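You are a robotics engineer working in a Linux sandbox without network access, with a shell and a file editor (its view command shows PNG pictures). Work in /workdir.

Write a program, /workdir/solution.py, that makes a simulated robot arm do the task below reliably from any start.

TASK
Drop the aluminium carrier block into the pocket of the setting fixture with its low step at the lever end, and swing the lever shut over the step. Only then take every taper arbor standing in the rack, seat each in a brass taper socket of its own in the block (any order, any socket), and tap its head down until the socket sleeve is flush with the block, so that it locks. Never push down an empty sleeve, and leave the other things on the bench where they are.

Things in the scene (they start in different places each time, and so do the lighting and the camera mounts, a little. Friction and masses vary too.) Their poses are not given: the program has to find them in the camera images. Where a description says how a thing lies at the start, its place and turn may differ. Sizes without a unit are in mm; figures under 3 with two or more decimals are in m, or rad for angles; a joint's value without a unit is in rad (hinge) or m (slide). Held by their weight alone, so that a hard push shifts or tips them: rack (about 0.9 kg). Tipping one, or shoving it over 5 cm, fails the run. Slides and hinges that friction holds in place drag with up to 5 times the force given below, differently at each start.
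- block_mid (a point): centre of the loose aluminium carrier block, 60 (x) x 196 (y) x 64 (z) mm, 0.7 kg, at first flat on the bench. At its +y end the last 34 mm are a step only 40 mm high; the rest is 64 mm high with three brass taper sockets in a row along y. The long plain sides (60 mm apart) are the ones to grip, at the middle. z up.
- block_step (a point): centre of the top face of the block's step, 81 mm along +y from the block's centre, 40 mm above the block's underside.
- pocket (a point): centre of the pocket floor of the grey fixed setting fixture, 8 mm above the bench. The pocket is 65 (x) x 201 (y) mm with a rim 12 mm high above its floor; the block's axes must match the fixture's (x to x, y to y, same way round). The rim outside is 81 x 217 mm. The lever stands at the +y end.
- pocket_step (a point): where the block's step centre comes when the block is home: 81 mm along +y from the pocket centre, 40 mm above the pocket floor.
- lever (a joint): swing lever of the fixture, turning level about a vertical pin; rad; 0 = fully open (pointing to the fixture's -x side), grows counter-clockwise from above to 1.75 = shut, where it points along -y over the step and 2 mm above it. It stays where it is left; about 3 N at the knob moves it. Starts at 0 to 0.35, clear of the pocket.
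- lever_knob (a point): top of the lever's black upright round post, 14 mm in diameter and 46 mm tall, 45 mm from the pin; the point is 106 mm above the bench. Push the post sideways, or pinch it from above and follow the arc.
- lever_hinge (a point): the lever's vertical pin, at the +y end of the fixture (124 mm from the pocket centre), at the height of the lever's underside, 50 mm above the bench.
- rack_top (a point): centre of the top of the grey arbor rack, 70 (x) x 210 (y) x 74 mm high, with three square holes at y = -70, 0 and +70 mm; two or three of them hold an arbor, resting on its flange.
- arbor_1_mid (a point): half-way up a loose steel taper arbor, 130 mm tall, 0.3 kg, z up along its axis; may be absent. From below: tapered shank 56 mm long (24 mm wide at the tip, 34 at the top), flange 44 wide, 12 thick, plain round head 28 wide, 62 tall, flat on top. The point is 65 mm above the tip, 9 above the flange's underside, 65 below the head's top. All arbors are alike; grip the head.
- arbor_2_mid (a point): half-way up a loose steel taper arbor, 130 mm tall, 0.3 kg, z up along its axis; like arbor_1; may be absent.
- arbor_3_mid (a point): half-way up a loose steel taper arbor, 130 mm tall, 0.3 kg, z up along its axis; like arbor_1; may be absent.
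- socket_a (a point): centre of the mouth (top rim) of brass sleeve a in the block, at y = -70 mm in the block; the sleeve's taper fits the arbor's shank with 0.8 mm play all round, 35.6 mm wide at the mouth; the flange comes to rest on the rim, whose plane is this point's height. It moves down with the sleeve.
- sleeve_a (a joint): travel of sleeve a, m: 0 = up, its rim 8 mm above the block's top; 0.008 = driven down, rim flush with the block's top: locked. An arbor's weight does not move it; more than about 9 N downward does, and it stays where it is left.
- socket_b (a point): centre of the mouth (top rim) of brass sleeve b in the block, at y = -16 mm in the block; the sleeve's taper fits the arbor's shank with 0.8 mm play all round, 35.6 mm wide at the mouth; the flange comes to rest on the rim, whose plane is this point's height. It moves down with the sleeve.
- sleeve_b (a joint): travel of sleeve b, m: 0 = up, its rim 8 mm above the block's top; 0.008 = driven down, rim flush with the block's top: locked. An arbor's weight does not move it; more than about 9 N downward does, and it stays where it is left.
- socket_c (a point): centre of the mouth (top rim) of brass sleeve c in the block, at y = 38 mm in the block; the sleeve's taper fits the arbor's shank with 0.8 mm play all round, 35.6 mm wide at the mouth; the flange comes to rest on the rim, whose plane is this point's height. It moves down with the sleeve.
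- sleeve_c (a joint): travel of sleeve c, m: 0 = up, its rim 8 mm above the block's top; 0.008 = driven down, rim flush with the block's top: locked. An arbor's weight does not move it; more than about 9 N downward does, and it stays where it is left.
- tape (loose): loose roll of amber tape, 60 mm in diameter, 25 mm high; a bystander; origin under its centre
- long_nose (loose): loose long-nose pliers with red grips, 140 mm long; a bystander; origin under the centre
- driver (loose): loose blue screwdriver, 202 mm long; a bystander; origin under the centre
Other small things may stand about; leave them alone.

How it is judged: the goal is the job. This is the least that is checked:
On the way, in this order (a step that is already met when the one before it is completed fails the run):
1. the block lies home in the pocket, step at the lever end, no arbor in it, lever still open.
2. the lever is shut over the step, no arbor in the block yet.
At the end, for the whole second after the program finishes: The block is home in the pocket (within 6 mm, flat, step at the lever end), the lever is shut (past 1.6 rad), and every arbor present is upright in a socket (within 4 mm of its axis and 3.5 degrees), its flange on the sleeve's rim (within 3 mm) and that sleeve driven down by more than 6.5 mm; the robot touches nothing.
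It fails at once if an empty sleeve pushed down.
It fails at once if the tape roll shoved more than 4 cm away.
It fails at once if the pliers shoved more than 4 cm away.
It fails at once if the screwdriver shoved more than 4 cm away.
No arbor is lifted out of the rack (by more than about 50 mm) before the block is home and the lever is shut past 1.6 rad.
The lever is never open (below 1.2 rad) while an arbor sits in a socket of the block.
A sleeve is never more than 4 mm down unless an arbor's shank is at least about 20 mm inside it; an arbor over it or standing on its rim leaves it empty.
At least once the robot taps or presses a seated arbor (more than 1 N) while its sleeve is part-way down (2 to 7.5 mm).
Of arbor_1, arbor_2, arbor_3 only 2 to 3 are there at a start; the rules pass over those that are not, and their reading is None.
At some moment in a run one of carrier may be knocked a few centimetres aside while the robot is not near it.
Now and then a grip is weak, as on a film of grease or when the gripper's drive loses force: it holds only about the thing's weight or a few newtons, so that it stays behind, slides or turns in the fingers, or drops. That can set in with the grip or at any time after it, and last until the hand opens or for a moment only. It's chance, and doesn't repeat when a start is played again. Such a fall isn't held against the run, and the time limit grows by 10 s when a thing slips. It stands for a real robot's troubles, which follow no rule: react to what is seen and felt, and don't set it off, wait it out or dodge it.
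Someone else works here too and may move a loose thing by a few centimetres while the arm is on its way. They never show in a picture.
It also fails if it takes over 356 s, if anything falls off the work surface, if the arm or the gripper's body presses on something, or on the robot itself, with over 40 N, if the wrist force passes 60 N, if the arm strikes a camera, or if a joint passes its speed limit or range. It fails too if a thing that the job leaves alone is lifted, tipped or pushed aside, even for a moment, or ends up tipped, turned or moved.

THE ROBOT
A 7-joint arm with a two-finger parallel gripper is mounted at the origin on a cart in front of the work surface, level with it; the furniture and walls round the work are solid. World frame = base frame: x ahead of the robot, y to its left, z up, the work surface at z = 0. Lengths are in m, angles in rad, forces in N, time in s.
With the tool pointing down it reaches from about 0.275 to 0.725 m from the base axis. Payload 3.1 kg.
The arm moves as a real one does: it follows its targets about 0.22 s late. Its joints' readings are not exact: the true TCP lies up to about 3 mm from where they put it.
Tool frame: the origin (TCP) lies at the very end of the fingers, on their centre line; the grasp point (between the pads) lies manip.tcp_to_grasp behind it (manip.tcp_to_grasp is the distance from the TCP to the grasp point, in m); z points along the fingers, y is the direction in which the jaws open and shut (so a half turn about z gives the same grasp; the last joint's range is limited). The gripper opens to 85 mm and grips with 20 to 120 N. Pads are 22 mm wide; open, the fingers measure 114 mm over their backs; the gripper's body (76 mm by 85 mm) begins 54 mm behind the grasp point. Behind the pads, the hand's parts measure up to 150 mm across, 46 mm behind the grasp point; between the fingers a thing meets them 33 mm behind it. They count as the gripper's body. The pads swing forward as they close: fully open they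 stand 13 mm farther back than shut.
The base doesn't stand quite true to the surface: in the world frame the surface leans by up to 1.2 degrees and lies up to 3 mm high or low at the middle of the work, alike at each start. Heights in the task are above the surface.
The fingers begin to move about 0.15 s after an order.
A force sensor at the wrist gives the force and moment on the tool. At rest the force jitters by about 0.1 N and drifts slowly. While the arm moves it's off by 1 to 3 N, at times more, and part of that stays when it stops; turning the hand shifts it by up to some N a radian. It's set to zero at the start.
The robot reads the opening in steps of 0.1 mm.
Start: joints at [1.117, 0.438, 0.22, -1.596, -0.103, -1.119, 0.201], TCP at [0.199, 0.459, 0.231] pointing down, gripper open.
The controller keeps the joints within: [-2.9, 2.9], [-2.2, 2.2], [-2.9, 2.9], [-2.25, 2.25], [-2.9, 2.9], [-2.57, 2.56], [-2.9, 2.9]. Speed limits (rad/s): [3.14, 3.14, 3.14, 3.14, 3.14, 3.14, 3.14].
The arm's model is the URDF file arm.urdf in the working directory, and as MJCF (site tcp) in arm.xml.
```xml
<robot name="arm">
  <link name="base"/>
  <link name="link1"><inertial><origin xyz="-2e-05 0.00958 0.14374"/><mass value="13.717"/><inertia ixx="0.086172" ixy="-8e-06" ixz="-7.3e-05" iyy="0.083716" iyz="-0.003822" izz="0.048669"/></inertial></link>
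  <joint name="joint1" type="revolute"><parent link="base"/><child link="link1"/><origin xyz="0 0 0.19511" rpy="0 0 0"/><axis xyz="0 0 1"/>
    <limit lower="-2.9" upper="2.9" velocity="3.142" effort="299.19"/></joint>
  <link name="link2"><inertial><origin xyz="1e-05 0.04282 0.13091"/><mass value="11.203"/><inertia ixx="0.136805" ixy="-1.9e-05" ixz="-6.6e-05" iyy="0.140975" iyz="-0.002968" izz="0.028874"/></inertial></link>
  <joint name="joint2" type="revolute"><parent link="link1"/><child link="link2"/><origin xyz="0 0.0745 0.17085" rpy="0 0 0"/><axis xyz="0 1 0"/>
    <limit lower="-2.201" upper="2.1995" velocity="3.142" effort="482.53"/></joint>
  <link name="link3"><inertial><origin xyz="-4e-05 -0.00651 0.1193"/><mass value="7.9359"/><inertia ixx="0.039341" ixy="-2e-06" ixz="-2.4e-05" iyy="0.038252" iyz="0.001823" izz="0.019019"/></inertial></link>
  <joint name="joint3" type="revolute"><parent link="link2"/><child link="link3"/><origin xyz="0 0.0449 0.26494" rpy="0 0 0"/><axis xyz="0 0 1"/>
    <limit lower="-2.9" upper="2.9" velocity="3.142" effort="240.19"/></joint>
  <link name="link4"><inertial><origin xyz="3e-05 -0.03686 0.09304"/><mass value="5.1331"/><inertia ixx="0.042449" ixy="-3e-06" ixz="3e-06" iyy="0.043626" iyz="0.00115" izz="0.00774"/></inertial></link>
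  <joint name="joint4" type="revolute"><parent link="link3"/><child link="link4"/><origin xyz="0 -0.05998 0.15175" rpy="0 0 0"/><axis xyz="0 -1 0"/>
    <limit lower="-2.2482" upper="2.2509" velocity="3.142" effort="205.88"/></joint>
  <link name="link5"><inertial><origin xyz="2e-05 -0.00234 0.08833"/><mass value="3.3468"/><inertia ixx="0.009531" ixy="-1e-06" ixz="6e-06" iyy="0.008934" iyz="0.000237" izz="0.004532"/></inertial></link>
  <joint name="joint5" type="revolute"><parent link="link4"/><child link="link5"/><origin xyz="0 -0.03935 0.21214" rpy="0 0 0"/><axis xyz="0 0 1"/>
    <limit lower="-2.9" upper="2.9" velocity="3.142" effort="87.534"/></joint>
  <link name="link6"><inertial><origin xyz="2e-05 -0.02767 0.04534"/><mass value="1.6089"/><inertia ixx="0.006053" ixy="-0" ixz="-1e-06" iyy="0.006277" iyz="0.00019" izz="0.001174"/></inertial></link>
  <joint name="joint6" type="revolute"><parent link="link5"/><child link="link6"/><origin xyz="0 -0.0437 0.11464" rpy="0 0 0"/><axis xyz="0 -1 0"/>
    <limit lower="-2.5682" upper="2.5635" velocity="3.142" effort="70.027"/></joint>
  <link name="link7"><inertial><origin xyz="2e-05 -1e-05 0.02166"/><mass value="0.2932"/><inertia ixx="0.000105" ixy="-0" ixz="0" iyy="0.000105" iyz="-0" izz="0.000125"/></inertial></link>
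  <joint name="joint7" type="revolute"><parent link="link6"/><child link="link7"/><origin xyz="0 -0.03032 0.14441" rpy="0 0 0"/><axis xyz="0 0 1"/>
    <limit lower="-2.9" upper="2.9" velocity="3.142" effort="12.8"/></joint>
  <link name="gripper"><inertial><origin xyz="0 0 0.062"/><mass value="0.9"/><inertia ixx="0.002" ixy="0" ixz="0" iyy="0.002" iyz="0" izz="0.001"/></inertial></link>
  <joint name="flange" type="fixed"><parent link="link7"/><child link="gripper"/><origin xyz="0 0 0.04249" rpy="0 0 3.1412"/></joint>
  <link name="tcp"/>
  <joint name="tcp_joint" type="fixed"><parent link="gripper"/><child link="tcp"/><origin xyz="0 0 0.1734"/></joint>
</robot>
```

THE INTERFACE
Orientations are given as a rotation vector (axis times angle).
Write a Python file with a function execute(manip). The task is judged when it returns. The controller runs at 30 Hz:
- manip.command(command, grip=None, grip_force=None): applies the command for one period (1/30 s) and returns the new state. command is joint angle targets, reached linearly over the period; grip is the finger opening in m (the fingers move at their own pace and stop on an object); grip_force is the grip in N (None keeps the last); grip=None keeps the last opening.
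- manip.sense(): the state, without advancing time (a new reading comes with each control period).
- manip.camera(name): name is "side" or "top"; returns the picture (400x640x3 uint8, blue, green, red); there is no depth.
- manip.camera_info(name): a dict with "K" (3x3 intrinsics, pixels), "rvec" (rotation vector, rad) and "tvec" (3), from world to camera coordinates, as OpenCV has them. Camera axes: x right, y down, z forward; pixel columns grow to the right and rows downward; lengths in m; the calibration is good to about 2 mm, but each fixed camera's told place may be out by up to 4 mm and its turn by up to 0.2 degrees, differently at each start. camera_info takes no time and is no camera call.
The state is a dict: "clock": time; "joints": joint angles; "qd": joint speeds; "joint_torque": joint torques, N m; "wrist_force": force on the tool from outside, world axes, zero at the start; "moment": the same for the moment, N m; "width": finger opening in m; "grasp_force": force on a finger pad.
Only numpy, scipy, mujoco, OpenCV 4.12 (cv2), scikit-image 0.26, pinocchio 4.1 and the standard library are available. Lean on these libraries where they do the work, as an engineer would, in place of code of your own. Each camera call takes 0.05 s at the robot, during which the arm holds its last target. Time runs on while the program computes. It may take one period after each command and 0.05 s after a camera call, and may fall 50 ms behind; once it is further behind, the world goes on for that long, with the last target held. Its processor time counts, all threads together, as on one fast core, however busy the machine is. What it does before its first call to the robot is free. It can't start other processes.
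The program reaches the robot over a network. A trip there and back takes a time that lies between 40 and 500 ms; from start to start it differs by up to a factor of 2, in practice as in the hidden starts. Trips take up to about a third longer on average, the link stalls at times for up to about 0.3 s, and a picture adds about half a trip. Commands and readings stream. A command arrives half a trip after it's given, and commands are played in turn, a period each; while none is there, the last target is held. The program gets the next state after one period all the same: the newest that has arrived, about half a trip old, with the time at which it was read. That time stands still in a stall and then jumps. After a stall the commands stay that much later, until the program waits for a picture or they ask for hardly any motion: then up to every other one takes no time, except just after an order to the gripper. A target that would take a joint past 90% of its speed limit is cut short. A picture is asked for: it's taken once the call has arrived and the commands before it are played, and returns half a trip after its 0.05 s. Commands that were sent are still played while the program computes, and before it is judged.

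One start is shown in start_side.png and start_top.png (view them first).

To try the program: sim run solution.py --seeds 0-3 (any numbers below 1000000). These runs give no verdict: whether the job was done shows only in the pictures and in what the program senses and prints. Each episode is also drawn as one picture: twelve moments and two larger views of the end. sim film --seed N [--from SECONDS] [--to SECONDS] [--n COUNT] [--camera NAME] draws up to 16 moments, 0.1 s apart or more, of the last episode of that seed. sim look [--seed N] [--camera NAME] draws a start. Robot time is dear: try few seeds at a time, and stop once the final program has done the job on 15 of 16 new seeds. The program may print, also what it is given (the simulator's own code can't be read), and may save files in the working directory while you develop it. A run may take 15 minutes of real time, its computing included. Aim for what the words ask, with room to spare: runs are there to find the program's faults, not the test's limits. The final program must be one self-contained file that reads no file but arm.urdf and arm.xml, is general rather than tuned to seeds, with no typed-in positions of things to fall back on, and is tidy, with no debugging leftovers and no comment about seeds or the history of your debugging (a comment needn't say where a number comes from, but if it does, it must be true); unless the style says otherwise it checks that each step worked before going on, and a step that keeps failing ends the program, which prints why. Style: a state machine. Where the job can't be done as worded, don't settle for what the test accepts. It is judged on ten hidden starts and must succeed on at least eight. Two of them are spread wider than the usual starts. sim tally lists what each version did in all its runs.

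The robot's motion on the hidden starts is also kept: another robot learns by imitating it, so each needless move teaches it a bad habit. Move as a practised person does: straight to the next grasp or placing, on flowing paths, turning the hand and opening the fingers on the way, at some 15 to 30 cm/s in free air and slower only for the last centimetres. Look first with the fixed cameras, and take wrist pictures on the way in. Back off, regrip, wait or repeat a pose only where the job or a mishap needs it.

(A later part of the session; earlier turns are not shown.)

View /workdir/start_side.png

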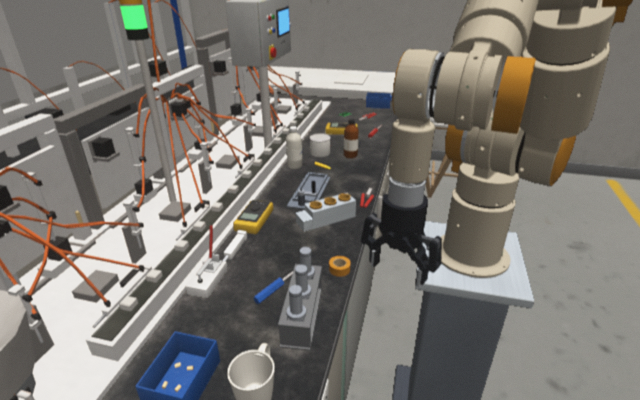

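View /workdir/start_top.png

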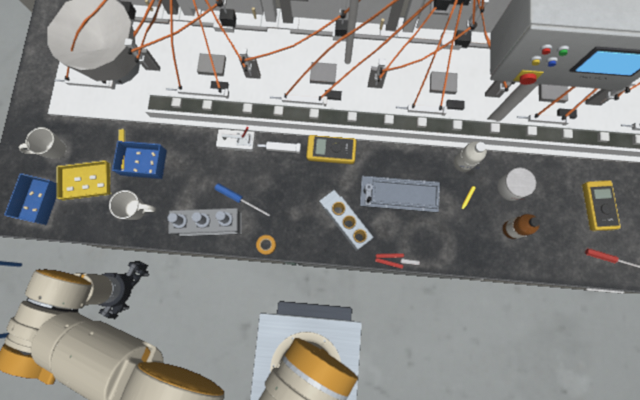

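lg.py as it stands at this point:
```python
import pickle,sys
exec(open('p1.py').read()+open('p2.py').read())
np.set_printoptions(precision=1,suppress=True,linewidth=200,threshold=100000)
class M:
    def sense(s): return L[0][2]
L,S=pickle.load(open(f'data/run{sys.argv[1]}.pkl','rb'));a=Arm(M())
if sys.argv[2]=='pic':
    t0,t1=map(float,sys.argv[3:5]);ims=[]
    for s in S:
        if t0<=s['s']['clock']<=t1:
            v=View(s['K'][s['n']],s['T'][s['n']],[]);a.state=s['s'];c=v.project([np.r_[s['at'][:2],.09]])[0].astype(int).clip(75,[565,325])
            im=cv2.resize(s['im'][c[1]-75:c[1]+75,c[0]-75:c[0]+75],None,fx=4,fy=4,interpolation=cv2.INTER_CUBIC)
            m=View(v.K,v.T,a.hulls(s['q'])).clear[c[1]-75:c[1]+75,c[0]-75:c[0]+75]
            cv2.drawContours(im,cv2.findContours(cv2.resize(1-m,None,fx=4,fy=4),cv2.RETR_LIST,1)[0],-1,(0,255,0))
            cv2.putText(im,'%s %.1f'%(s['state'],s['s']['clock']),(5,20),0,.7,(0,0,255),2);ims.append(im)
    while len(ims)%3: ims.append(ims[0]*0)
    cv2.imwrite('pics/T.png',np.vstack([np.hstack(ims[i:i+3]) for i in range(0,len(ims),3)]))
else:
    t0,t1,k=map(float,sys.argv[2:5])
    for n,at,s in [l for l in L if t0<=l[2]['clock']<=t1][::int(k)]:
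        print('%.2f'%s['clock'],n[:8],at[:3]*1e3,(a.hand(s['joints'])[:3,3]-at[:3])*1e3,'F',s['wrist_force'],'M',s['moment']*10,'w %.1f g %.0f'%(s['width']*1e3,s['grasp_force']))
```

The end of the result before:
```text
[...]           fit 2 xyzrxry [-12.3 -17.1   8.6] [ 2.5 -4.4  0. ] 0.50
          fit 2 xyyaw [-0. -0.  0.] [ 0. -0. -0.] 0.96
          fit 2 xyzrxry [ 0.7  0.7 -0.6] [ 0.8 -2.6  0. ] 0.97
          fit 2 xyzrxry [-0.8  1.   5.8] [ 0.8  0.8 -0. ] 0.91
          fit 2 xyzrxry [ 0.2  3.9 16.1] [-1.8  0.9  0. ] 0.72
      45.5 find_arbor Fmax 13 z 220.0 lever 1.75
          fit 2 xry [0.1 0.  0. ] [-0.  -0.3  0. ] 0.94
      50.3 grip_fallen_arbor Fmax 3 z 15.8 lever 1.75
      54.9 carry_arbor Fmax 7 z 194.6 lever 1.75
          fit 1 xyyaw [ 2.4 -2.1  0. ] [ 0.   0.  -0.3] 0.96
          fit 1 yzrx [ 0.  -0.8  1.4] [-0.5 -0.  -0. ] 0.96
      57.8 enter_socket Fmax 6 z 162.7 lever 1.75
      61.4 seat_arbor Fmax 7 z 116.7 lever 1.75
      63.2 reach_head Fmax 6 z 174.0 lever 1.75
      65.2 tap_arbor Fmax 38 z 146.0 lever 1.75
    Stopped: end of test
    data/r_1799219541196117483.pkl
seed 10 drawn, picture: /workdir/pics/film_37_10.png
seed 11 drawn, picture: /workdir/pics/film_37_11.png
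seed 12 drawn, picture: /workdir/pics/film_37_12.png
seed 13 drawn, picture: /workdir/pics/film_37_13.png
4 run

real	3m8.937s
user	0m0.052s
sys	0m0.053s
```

```bash
cd /workdir; python lg.py 10 17.8 19 3; echo;python lg.py 11 14.9 16.2 3; echo; python lg.py 13 12.6 13.3 1; python lg.py 13 66.8 70 6;  python lg.py 11 pic 11 28; cp pics/T.png pics/S.png; python lg.py 10 pic 14 20; python -c "
import cv2,numpy as np
a=np.vstack([cv2.imread('pics/T.png'),cv2.imread('pics/S.png')]);cv2.imwrite('pics/T.png',a)"
```

View /workdir/pics/T.png

```text
17.81 grip_blo [573.9 292.8  95.9] [-2.6  0.5  1.9] F [2.5 0.2 0.1] M [-0.3  0.2 -0.4] w 85.0 g 0
17.92 grip_blo [574.1 292.9  94. ] [-1.2  0.6  3.6] F [ 2.5 -0.3 -0.3] M [-0.3  0.4 -0.3] w 85.0 g 0
18.02 grip_blo [574.6 293.2  88.4] [-1.2  0.1  8.7] F [ 2.1 -0.   0.2] M [-0.3  0.4 -0.3] w 85.0 g 0
18.11 grip_blo [575.  293.5  79.4] [-1.3 -0.3 17. ] F [1.7 0.  0.1] M [-0.2  0.4 -0.4] w 85.0 g 0
18.21 grip_blo [575.1 293.6  69.4] [-0.8 -0.4 25.3] F [ 2.9 -0.6  0.2] M [-0.1  0.4 -0.4] w 85.0 g 0
18.32 grip_blo [575.1 293.6  59.4] [-0.  -0.2 31.1] F [ 1.2 -0.1  0.4] M [-0.3  0.5 -0.4] w 85.0 g 0
18.42 grip_blo [575.1 293.6  49.4] [ 1.2  0.1 34.3] F [2.1 0.5 0.3] M [-0.3  0.6 -0.4] w 85.0 g 0
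18.51 grip_blo [575.1 293.6  40.1] [ 2.6  0.5 36.1] F [ 3.  -0.8 -0. ] M [ 0.   0.2 -0. ] w 85.0 g 0
18.61 grip_blo [575.1 293.6  33.8] [ 2.2 -0.  32.6] F [ 2.1  0.6 -0.6] M [-0.1  0.5 -0.4] w 85.0 g 0

14.92 grip_blo [449.6 -81.5  31. ] [-0.7  0.2  0.9] F [-0.6  0.5  0.4] M [-0.3 -0.1  0.1] w 85.0 g 0
15.02 grip_blo [449.6 -81.5  31. ] [-0.6  0.2  0.5] F [-0.7  0.3  0.3] M [-0.3 -0.   0. ] w 72.8 g 0
15.12 grip_blo [449.6 -81.5  31. ] [-0.3 -0.4  0.7] F [-2.   4.9 32.3] M [10.1  3.2 -1.4] w 59.3 g 50
15.22 grip_blo [449.6 -81.5  31. ] [-0.  -0.6  0.8] F [0.5 0.5 6.8] M [ 0.4 -2.1 -0.5] w 59.1 g 63
15.31 carry_bl [449.6 -81.5  31.4] [-0.  -0.6  0.3] F [-0.7  1.1 11.8] M [ 1.7  0.8 -0.6] w 59.1 g 64
15.41 carry_bl [449.6 -81.5  35.1] [-0.  -0.6 -3.3] F [-0.4  1.1 10.3] M [ 1.8  0.  -0.4] w 59.1 g 64
15.52 carry_bl [449.7 -81.6  46.9] [ -0.1  -0.5 -15.1] F [-0.6  1.3 10.7] M [ 2.  -0.  -0.6] w 59.1 g 64
15.61 carry_bl [451.  -83.2  67. ] [ -1.4   1.1 -35.2] F [-0.4  1.3 10.7] M [ 2.2  0.1 -0.5] w 59.1 g 64
15.71 carry_bl [455.9 -88.9  89.8] [ -7.    7.2 -57.7] F [ 0.7  0.6 -7.7] M [-0.7 -1.6 -0.1] w 59.1 g 62
15.82 carry_bl [464.4 -98.8 111.5] [-17.2  16.5 -68.4] F [-0.8  0.6 -8.7] M [-0.8  2.1  0.1] w 59.1 g 62
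15.91 carry_bl [ 474.5 -110.6  131.8] [-26.4  25.9 -71.9] F [-1.4  0.1 -7.7] M [-0.5  2.7  0.2] w 59.1 g 62
16.02 carry_bl [ 485.1 -123.   147.7] [-33.1  34.1 -66.2] F [ 0.3  1.4 -6.5] M [0.3 3.2 0.5] w 59.1 g 62
16.12 carry_bl [ 496.7 -136.5  155.4] [-36.5  39.9 -53.2] F [-0.2  1.4 -8.3] M [-0.   2.8  0.3] w 59.1 g 62

12.62 grip_blo [466.2   3.9  31. ] [-1.2 -0.2  1.1] F [ 0.8  0.5 -0. ] M [-0.1 -0.  -0. ] w 85.0 g 0
12.66 grip_blo [466.2   3.9  31. ] [-1.2 -0.2  0.8] F [0.9 0.3 0.3] M [-0.2 -0.   0.1] w 85.0 g 0
12.70 grip_blo [466.2   3.9  31. ] [-1.1 -0.2  0.6] F [0.8 0.5 0.1] M [-0.4  0.2  0. ] w 80.5 g 0
12.72 grip_blo [466.2   3.9  31. ] [-1.  -0.2  0.5] F [0.6 0.8 0. ] M [-0.1 -0.1 -0. ] w 77.3 g 0
12.74 grip_blo [466.2   3.9  31. ] [-1.  -0.2  0.5] F [0.7 0.7 0. ] M [-0.1  0.1 -0. ] w 75.0 g 0
12.79 grip_blo [466.2   3.9  31. ] [-1.  -0.2  0.3] F [0.6 0.6 0. ] M [-0.3  0.1 -0.2] w 68.2 g 0
12.82 grip_blo [466.2   3.9  31. ] [-1.  -0.2  0.2] F [0.7 0.6 0.2] M [-0.2  0.1 -0. ] w 63.4 g 0
12.86 grip_blo [466.2   3.9  31. ] [-1.4  0.   0.4] F [-4.5  7.  40. ] M [12.4  7.4 -0.3] w 59.3 g 48
12.89 grip_blo [466.2   3.9  31. ] [-0.5 -0.1  0.6] F [3.3 0.1 2.1] M [-1.1 -2.9 -0.5] w 59.1 g 65
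12.93 grip_blo [466.2   3.9  31. ] [-0.5 -0.2  0.5] F [ 0.   2.8 14.3] M [8.4 7.1 0.1] w 59.1 g 67
12.96 grip_blo [466.2   3.9  31. ] [-0.5 -0.2  0.5] F [1.2 2.3 3.8] M [ 4.2  1.4 -0.4] w 59.1 g 65
12.99 carry_bl [466.2   3.9  31. ] [-0.5 -0.2  0.5] F [ 0.2  0.7 11.6] M [ 3.   5.3 -1. ] w 59.1 g 66
13.03 carry_bl [466.2   3.9  31.1] [-0.5 -0.2  0.4] F [0.9 1.8 6.9] M [ 4.3  2.7 -0.5] w 59.1 g 66
13.06 carry_bl [466.2   3.9  31.4] [-0.5 -0.2  0.1] F [ 0.5  1.8 10.4] M [ 5.4  4.5 -0.7] w 59.1 g 66
13.09 carry_bl [466.2   3.9  32.1] [-0.5 -0.2 -0.5] F [0.8 1.2 8.4] M [ 3.6  3.1 -0.6] w 59.1 g 66
13.12 carry_bl [466.2   3.9  33.2] [-0.5 -0.2 -1.7] F [0.7 1.4 9.2] M [ 4.   3.8 -0.8] w 59.1 g 66
13.16 carry_bl [466.2   3.9  35.1] [-0.5 -0.2 -3.6] F [0.7 1.9 9. ] M [ 5.2  3.8 -0.6] w 59.1 g 66
13.19 carry_bl [466.2   3.9  38. ] [-0.5 -0.2 -6.5] F [0.6 1.4 8.9] M [ 4.2  3.7 -0.6] w 59.1 g 66
13.23 carry_bl [466.2   4.   41.9] [ -0.5  -0.2 -10.4] F [0.7 1.4 8.8] M [ 4.1  3.7 -0.5] w 59.1 g 66
13.26 carry_bl [466.2   4.1  46.8] [ -0.5  -0.4 -15.2] F [0.7 1.6 9. ] M [ 4.8  3.7 -0.7] w 59.1 g 66
13.30 carry_bl [466.2   4.6  52.4] [ -0.5  -0.9 -20.9] F [0.7 1.6 8.9] M [ 4.4  3.8 -0.6] w 59.1 g 66
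66.80 tap_arbo [449.8 376.4 154. ] [-0.   0.1  4.9] F [ 0.3 -0.6  0.3] M [-0.2  0.1  0.1] w 0.0 g 0
67.00 tap_arbo [449.8 376.4 152. ] [-0.1  0.1  5. ] F [ 0.7 -0.6 -0.3] M [-0.2  0.1  0.1] w 0.0 g 0
67.19 tap_arbo [449.8 376.4 150. ] [-0.2  0.2  5.1] F [ 0.1 -0.5  0.2] M [-0.3  0.1 -0. ] w 0.0 g 0
67.39 tap_arbo [449.8 376.4 148. ] [-0.2  0.3  5.1] F [ 0.2 -0.2 -0.2] M [-0.2  0.1  0.1] w 0.0 g 0
67.59 tap_arbo [449.8 376.4 146. ] [0.2 0.6 5.9] F [-1.1 -1.4  8.8] M [-2.   3.5  0.1] w 0.0 g 4
67.79 tap_arbo [449.8 376.4 144. ] [0.1 0.6 6. ] F [-1.5 -1.1  9.2] M [-2.   3.2  0. ] w 0.0 g 4
67.99 tap_arbo [449.8 376.4 142.9] [0.1 0.6 5.1] F [-1.3 -1.6  8.6] M [-2.3  3.2  0. ] w 0.0 g 4
68.20 tap_arbo [449.8 376.4 142.3] [0.1 0.6 3.6] F [-1.2 -2.   8.7] M [-2.9  2.8  0.1] w 0.0 g 4
68.39 tap_arbo [449.8 376.4 141.7] [0.5 0.8 3.4] F [-2.7 -2.4 17.9] M [-3.8  6.6  0.1] w 0.0 g 9
68.59 tap_arbo [449.8 376.4 141.2] [0.8 1.  3.8] F [-4.3 -3.1 24.7] M [-5.2  9.7  0.2] w 0.0 g 12
68.79 tap_arbo [449.8 376.4 140.8] [1.1 1.1 4.2] F [-5.7 -3.6 30.3] M [-6.2 12.4  0. ] w 0.0 g 15
68.98 tap_arbo [449.8 376.4 146. ] [ 1.3  1.2 -1. ] F [-7.1 -4.2 37.1] M [-7.7 15.5  0.1] w 0.0 g 18
```

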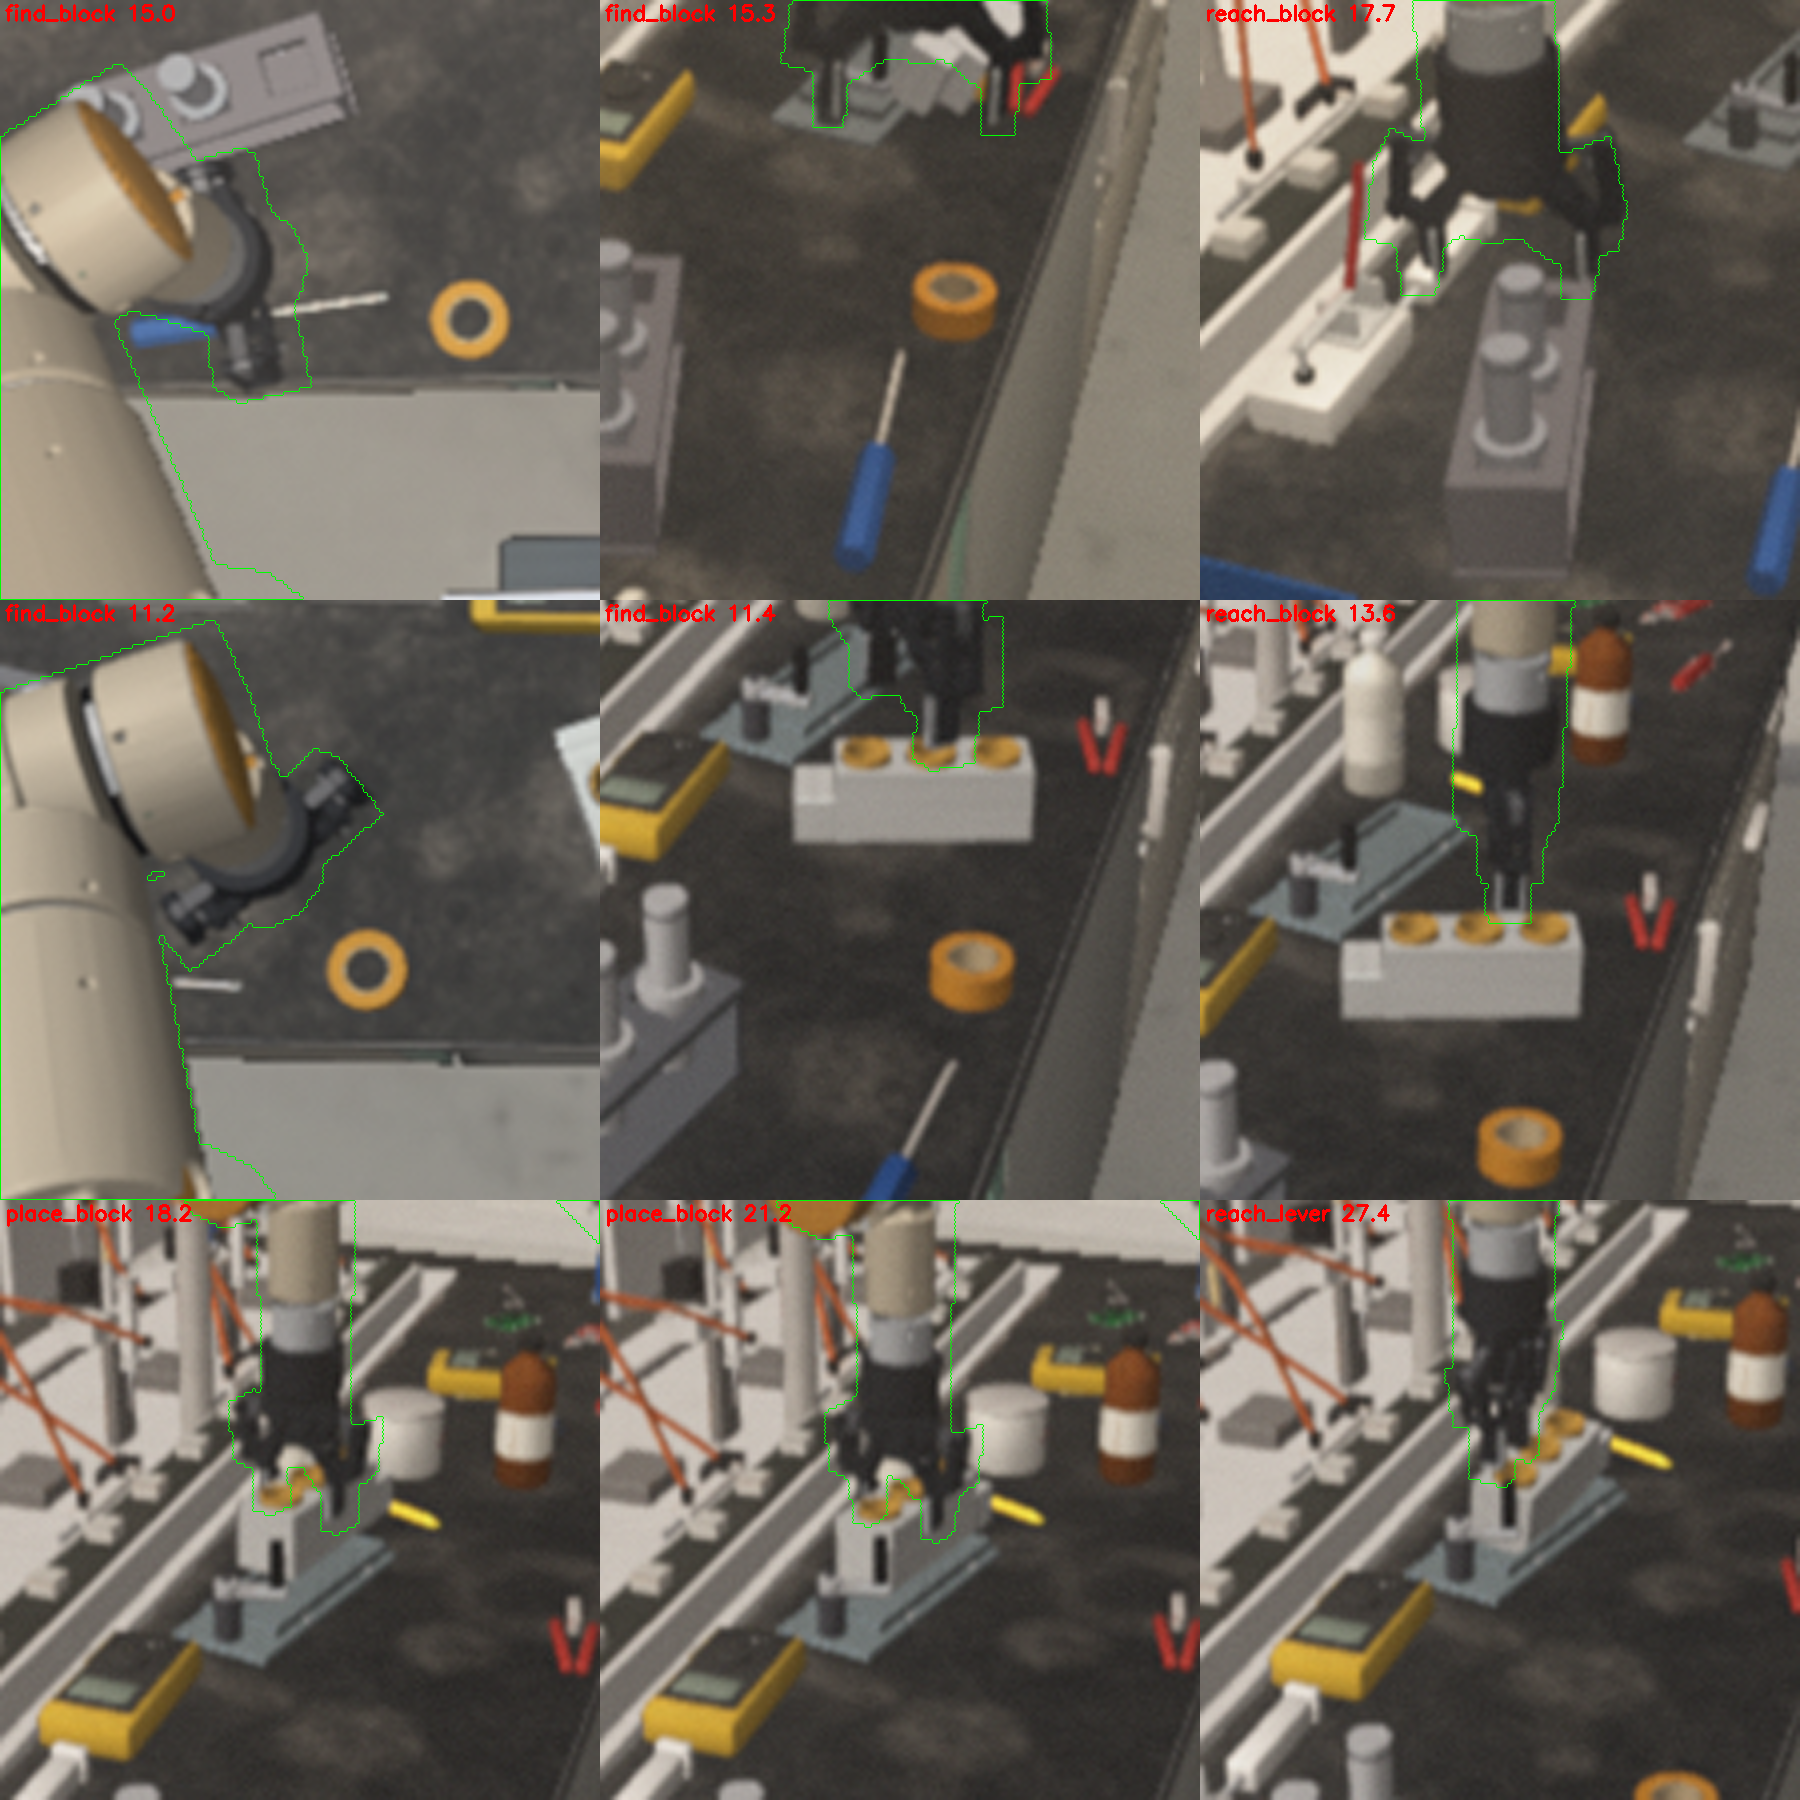

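```bash
cd /workdir; cat > t6.py <<'E'
import pickle,sys
exec(open('p1.py').read()+open('p2.py').read())
np.set_printoptions(precision=3,suppress=True,linewidth=200)
L,S=pickle.load(open('data/run11.pkl','rb'))
for s in S[2:]:
    sc=pickle.loads(s['scene']);print(s['state'],round(s['s']['clock'],1),s['at'],s['q'],sc['block'][:3,3],yaw_of(sc['block']),None if s['grasp'] is None else yaw_of(s['grasp']))
for n,at,s in L:
    if 16<s['clock']<18: print(round(s['clock'],2),at[:4],s['wrist_force'],s['moment'],s['width'],round(s['grasp_force']))
E
python t6.py
```

```text
reach_block 4.3 [ 0.482 -0.066  0.096 -1.184  0.    -0.3  ] [ 0.145  0.795 -0.3   -1.581  0.315 -0.804 -0.676] [ 0.482 -0.066  0.   ] -1.1835674124821456 None
find_block 8.3 [ 0.531 -0.141  0.18  -0.847  0.    -0.097] [-0.118  0.7   -0.097 -1.364  0.087 -1.074 -0.957] [ 0.482 -0.066  0.   ] -1.1790747702538997 -3.608224830031759e-16
find_block 8.5 [ 0.531 -0.141  0.18  -0.847  0.    -0.097] [-0.118  0.7   -0.097 -1.364  0.087 -1.074 -0.957] [ 0.482 -0.066  0.   ] -1.1790747702538997 -3.608224830031759e-16
find_block 11.2 [ 0.414  0.175  0.22  -0.847  0.    -0.3  ] [ 0.717  0.513 -0.3   -1.61   0.177 -1.03  -0.359] [ 0.482 -0.066  0.   ] -1.1790747702538997 -3.608224830031759e-16
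find_block 11.4 [ 0.414  0.175  0.22  -0.847  0.    -0.3  ] [ 0.717  0.513 -0.3   -1.61   0.177 -1.03  -0.359] [ 0.482 -0.066  0.   ] -1.1790747702538997 -3.608224830031759e-16
reach_block 13.6 [ 0.45  -0.083  0.096 -1.228  0.    -0.3  ] [ 0.113  0.751 -0.3   -1.681  0.319 -0.75  -0.687] [ 0.45  -0.083  0.   ] 1.9136948363460298 -3.608224830031759e-16
place_block 18.2 [ 0.626 -0.287  0.074 -3.346  0.     0.295] [-0.482  1.041  0.295 -0.943 -0.259 -1.183  1.544] [ 0.45  -0.082  0.   ] 1.9188073259332081 3.141592653589793
place_block 21.2 [ 0.628 -0.277  0.064 -3.346  0.     0.295] [-0.47   1.046  0.295 -0.965 -0.263 -1.156  1.563] [ 0.45  -0.082  0.   ] 1.9188073259332081 3.1415926535897927
reach_lever 27.4 [ 0.61  -0.157  0.126 -1.635  0.     0.295] [-0.332  0.82   0.295 -1.247 -0.226 -1.099  0.04 ] [ 0.628 -0.277  0.008] -0.20457239738742902 -3.0512900446566427
find_block 28.9 [ 0.61  -0.157  0.18  -1.635  0.     0.295] [-0.329  0.763  0.295 -1.179 -0.202 -1.219  0.021] [ 0.628 -0.277  0.008] -0.20457239738742902 -3.0512900446566427
find_block 29.1 [ 0.61  -0.157  0.18  -1.635  0.     0.295] [-0.329  0.763  0.295 -1.179 -0.202 -1.219  0.021] [ 0.628 -0.277  0.008] -0.20457239738742902 -3.0512900446566427
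16.02 [ 0.485 -0.123  0.148 -1.651] [ 0.306  1.431 -6.53 ] [0.035 0.319 0.051] 0.0591 62
16.04 [ 0.489 -0.127  0.151 -1.696] [ 0.477  2.448 -7.32 ] [0.043 0.286 0.044] 0.0591 62
16.07 [ 0.493 -0.132  0.154 -1.743] [-0.431  1.766 -6.613] [0.026 0.248 0.027] 0.0591 62
16.12 [ 0.497 -0.136  0.155 -1.791] [-0.201  1.413 -8.294] [-0.003  0.282  0.025] 0.0591 62
16.15 [ 0.501 -0.141  0.156 -1.839] [-0.449  1.221 -7.687] [-0.001  0.253  0.037] 0.0591 62
16.18 [ 0.505 -0.146  0.157 -1.889] [-0.43   2.979 -5.848] [-0.014  0.257  0.028] 0.0591 62
16.22 [ 0.509 -0.151  0.157 -1.938] [-0.971  1.125 -6.727] [-0.006  0.251  0.031] 0.0591 62
16.25 [ 0.513 -0.156  0.157 -1.988] [ 0.643 -0.565 -7.671] [0.007 0.238 0.015] 0.0591 62
16.28 [ 0.517 -0.16   0.157 -2.038] [ 0.315 -0.051 -5.873] [0.012 0.24  0.025] 0.0591 62
16.32 [ 0.521 -0.165  0.157 -2.088] [-5.404 19.718 -5.591] [4.747 1.595 2.339] 0.0591 62
16.35 [ 0.526 -0.17   0.157 -2.138] [-3.64  16.715 -7.18 ] [4.113 1.168 2.061] 0.0591 62
16.38 [ 0.53  -0.175  0.157 -2.188] [ 1.034  7.127 -9.512] [ 0.46   0.158 -0.437] 0.0591 63
16.41 [ 0.534 -0.18   0.157 -2.238] [ 0.006  3.74  -7.084] [-0.086  0.132 -0.272] 0.0591 63
16.45 [ 0.538 -0.185  0.157 -2.288] [-1.577 -0.508 -6.27 ] [-0.55   0.151 -0.036] 0.0591 63
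16.47 [ 0.542 -0.19   0.157 -2.338] [-4.374 -1.837 -6.524] [-0.54   0.392 -0.079] 0.0591 63
16.51 [ 0.546 -0.194  0.157 -2.388] [-2.091  0.213 -6.078] [-0.006  0.334  0.006] 0.0591 63
16.55 [ 0.55  -0.199  0.157 -2.438] [ 0.521  0.157 -5.483] [0.101 0.146 0.012] 0.0591 63
16.57 [ 0.555 -0.204  0.157 -2.488] [-0.162  0.155 -6.516] [ 0.054  0.118 -0.001] 0.0591 63
16.62 [ 0.559 -0.209  0.157 -2.538] [-1.825  3.181 -7.682] [0.08  0.215 0.009] 0.0591 63
16.65 [ 0.563 -0.214  0.157 -2.588] [-2.041  1.95  -8.105] [0.099 0.232 0.002] 0.0591 63
16.68 [ 0.567 -0.219  0.157 -2.638] [-1.592  2.312 -6.167] [0.111 0.191 0.03 ] 0.0591 63
16.72 [ 0.571 -0.223  0.157 -2.688] [-2.725  1.763 -5.836] [0.136 0.197 0.007] 0.0591 63
16.74 [ 0.575 -0.228  0.157 -2.738] [-2.953  2.052 -6.498] [0.115 0.195 0.016] 0.0591 63
16.78 [ 0.579 -0.233  0.157 -2.788] [-2.413  1.077 -7.804] [0.113 0.18  0.006] 0.0591 63
16.82 [ 0.584 -0.238  0.157 -2.838] [-1.668  1.237 -7.8  ] [0.128 0.156 0.01 ] 0.0591 63
16.85 [ 0.588 -0.243  0.157 -2.888] [-0.382  1.987 -6.473] [0.151 0.163 0.01 ] 0.0591 63
16.88 [ 0.592 -0.248  0.157 -2.938] [ 1.07   3.464 -6.607] [0.154 0.153 0.001] 0.0591 63
16.91 [ 0.596 -0.252  0.157 -2.988] [-0.015  3.135 -6.634] [0.141 0.144 0.007] 0.0591 63
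16.95 [ 0.6   -0.257  0.157 -3.038] [-1.193  2.839 -7.734] [0.156 0.14  0.012] 0.0591 63
16.98 [ 0.604 -0.262  0.156 -3.085] [-0.293  0.792 -8.489] [0.168 0.134 0.024] 0.0591 63
17.02 [ 0.608 -0.266  0.155 -3.131] [-0.203  0.288 -7.936] [0.174 0.122 0.027] 0.0591 63
17.05 [ 0.611 -0.27   0.153 -3.173] [-1.168  1.127 -7.532] [0.18  0.103 0.037] 0.0591 63
17.07 [ 0.614 -0.274  0.15  -3.211] [-0.731  1.058 -8.613] [0.176 0.098 0.021] 0.0591 63
17.12 [ 0.617 -0.277  0.145 -3.244] [-0.876  2.14  -7.354] [0.196 0.087 0.014] 0.0591 63
17.15 [ 0.62  -0.28   0.14  -3.272] [ 0.838  1.62  -6.946] [0.181 0.086 0.009] 0.0591 63
17.18 [ 0.621 -0.282  0.133 -3.295] [ 0.206  0.293 -8.064] [0.193 0.069 0.004] 0.0591 63
17.22 [ 0.623 -0.284  0.126 -3.312] [-0.804  1.03  -6.542] [0.183 0.055 0.002] 0.0591 63
17.24 [ 0.624 -0.285  0.119 -3.325] [-0.152  2.106 -6.136] [ 0.183  0.021 -0.   ] 0.0591 63
17.28 [ 0.625 -0.286  0.111 -3.334] [-0.009  1.398 -5.492] [ 0.164 -0.009 -0.013] 0.0591 63
17.31 [ 0.625 -0.286  0.104 -3.34 ] [-0.085  2.653 -5.28 ] [ 0.129 -0.017 -0.009] 0.0591 63
17.33 [ 0.625 -0.287  0.097 -3.343] [ 0.833  0.341 -4.688] [ 0.129 -0.035  0.001] 0.0591 63
17.38 [ 0.626 -0.287  0.091 -3.345] [-0.88   1.171 -5.39 ] [ 0.097 -0.054  0.004] 0.0591 63
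17.42 [ 0.626 -0.287  0.086 -3.346] [ 1.263  1.462 -4.654] [ 0.075 -0.076 -0.001] 0.0591 63
17.45 [ 0.626 -0.287  0.083 -3.346] [ 0.32   0.292 -4.812] [ 0.083 -0.13  -0.013] 0.0591 63
17.48 [ 0.626 -0.287  0.08  -3.346] [ 1.916  0.583 -5.33 ] [ 0.006 -0.352  0.039] 0.0591 63
17.51 [ 0.626 -0.287  0.077 -3.346] [ 1.981  1.237 -5.425] [ 0.09  -0.163  0.013] 0.0591 63
17.54 [ 0.626 -0.287  0.076 -3.346] [-0.146  2.659 -6.92 ] [ 0.175  0.185 -0.045] 0.0591 63
17.58 [ 0.626 -0.287  0.075 -3.346] [ 1.654  2.27  -6.57 ] [ 0.118 -0.077 -0.005] 0.0591 63
17.61 [ 0.626 -0.287  0.074 -3.346] [ 1.603  1.044 -6.7  ] [ 0.117 -0.112  0.007] 0.0591 63
17.64 [ 0.626 -0.287  0.074 -3.346] [ 0.861  1.472 -8.362] [ 0.191  0.004 -0.012] 0.0591 63
17.68 [ 0.626 -0.287  0.074 -3.346] [ 0.588  1.093 -8.636] [ 0.231 -0.032 -0.009] 0.0591 63
17.72 [ 0.626 -0.287  0.074 -3.346] [ 0.227  1.185 -8.202] [ 0.207 -0.017 -0.006] 0.0591 63
17.74 [ 0.626 -0.287  0.074 -3.346] [ 0.688  0.776 -7.566] [ 0.176 -0.058 -0.009] 0.0591 63
17.77 [ 0.626 -0.287  0.074 -3.346] [ 1.219  1.165 -7.128] [ 0.162 -0.091  0.012] 0.0591 63
17.82 [ 0.626 -0.287  0.074 -3.346] [ 1.655  1.712 -6.583] [ 0.184 -0.122  0.02 ] 0.0591 63
17.85 [ 0.626 -0.287  0.074 -3.346] [ 0.395  1.621 -7.406] [ 0.191 -0.117  0.015] 0.0591 63
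17.88 [ 0.626 -0.287  0.074 -3.346] [ 0.406  1.395 -7.182] [ 0.212 -0.083  0.01 ] 0.0591 63
17.92 [ 0.626 -0.287  0.074 -3.346] [-0.23   2.324 -6.968] [ 0.224 -0.061  0.002] 0.0591 63
17.94 [ 0.626 -0.287  0.074 -3.346] [-0.044  2.263 -7.121] [ 0.223 -0.052 -0.009] 0.0591 63
17.98 [ 0.626 -0.287  0.074 -3.346] [ 0.161  2.135 -7.543] [ 0.22  -0.034  0.018] 0.0591 63
```

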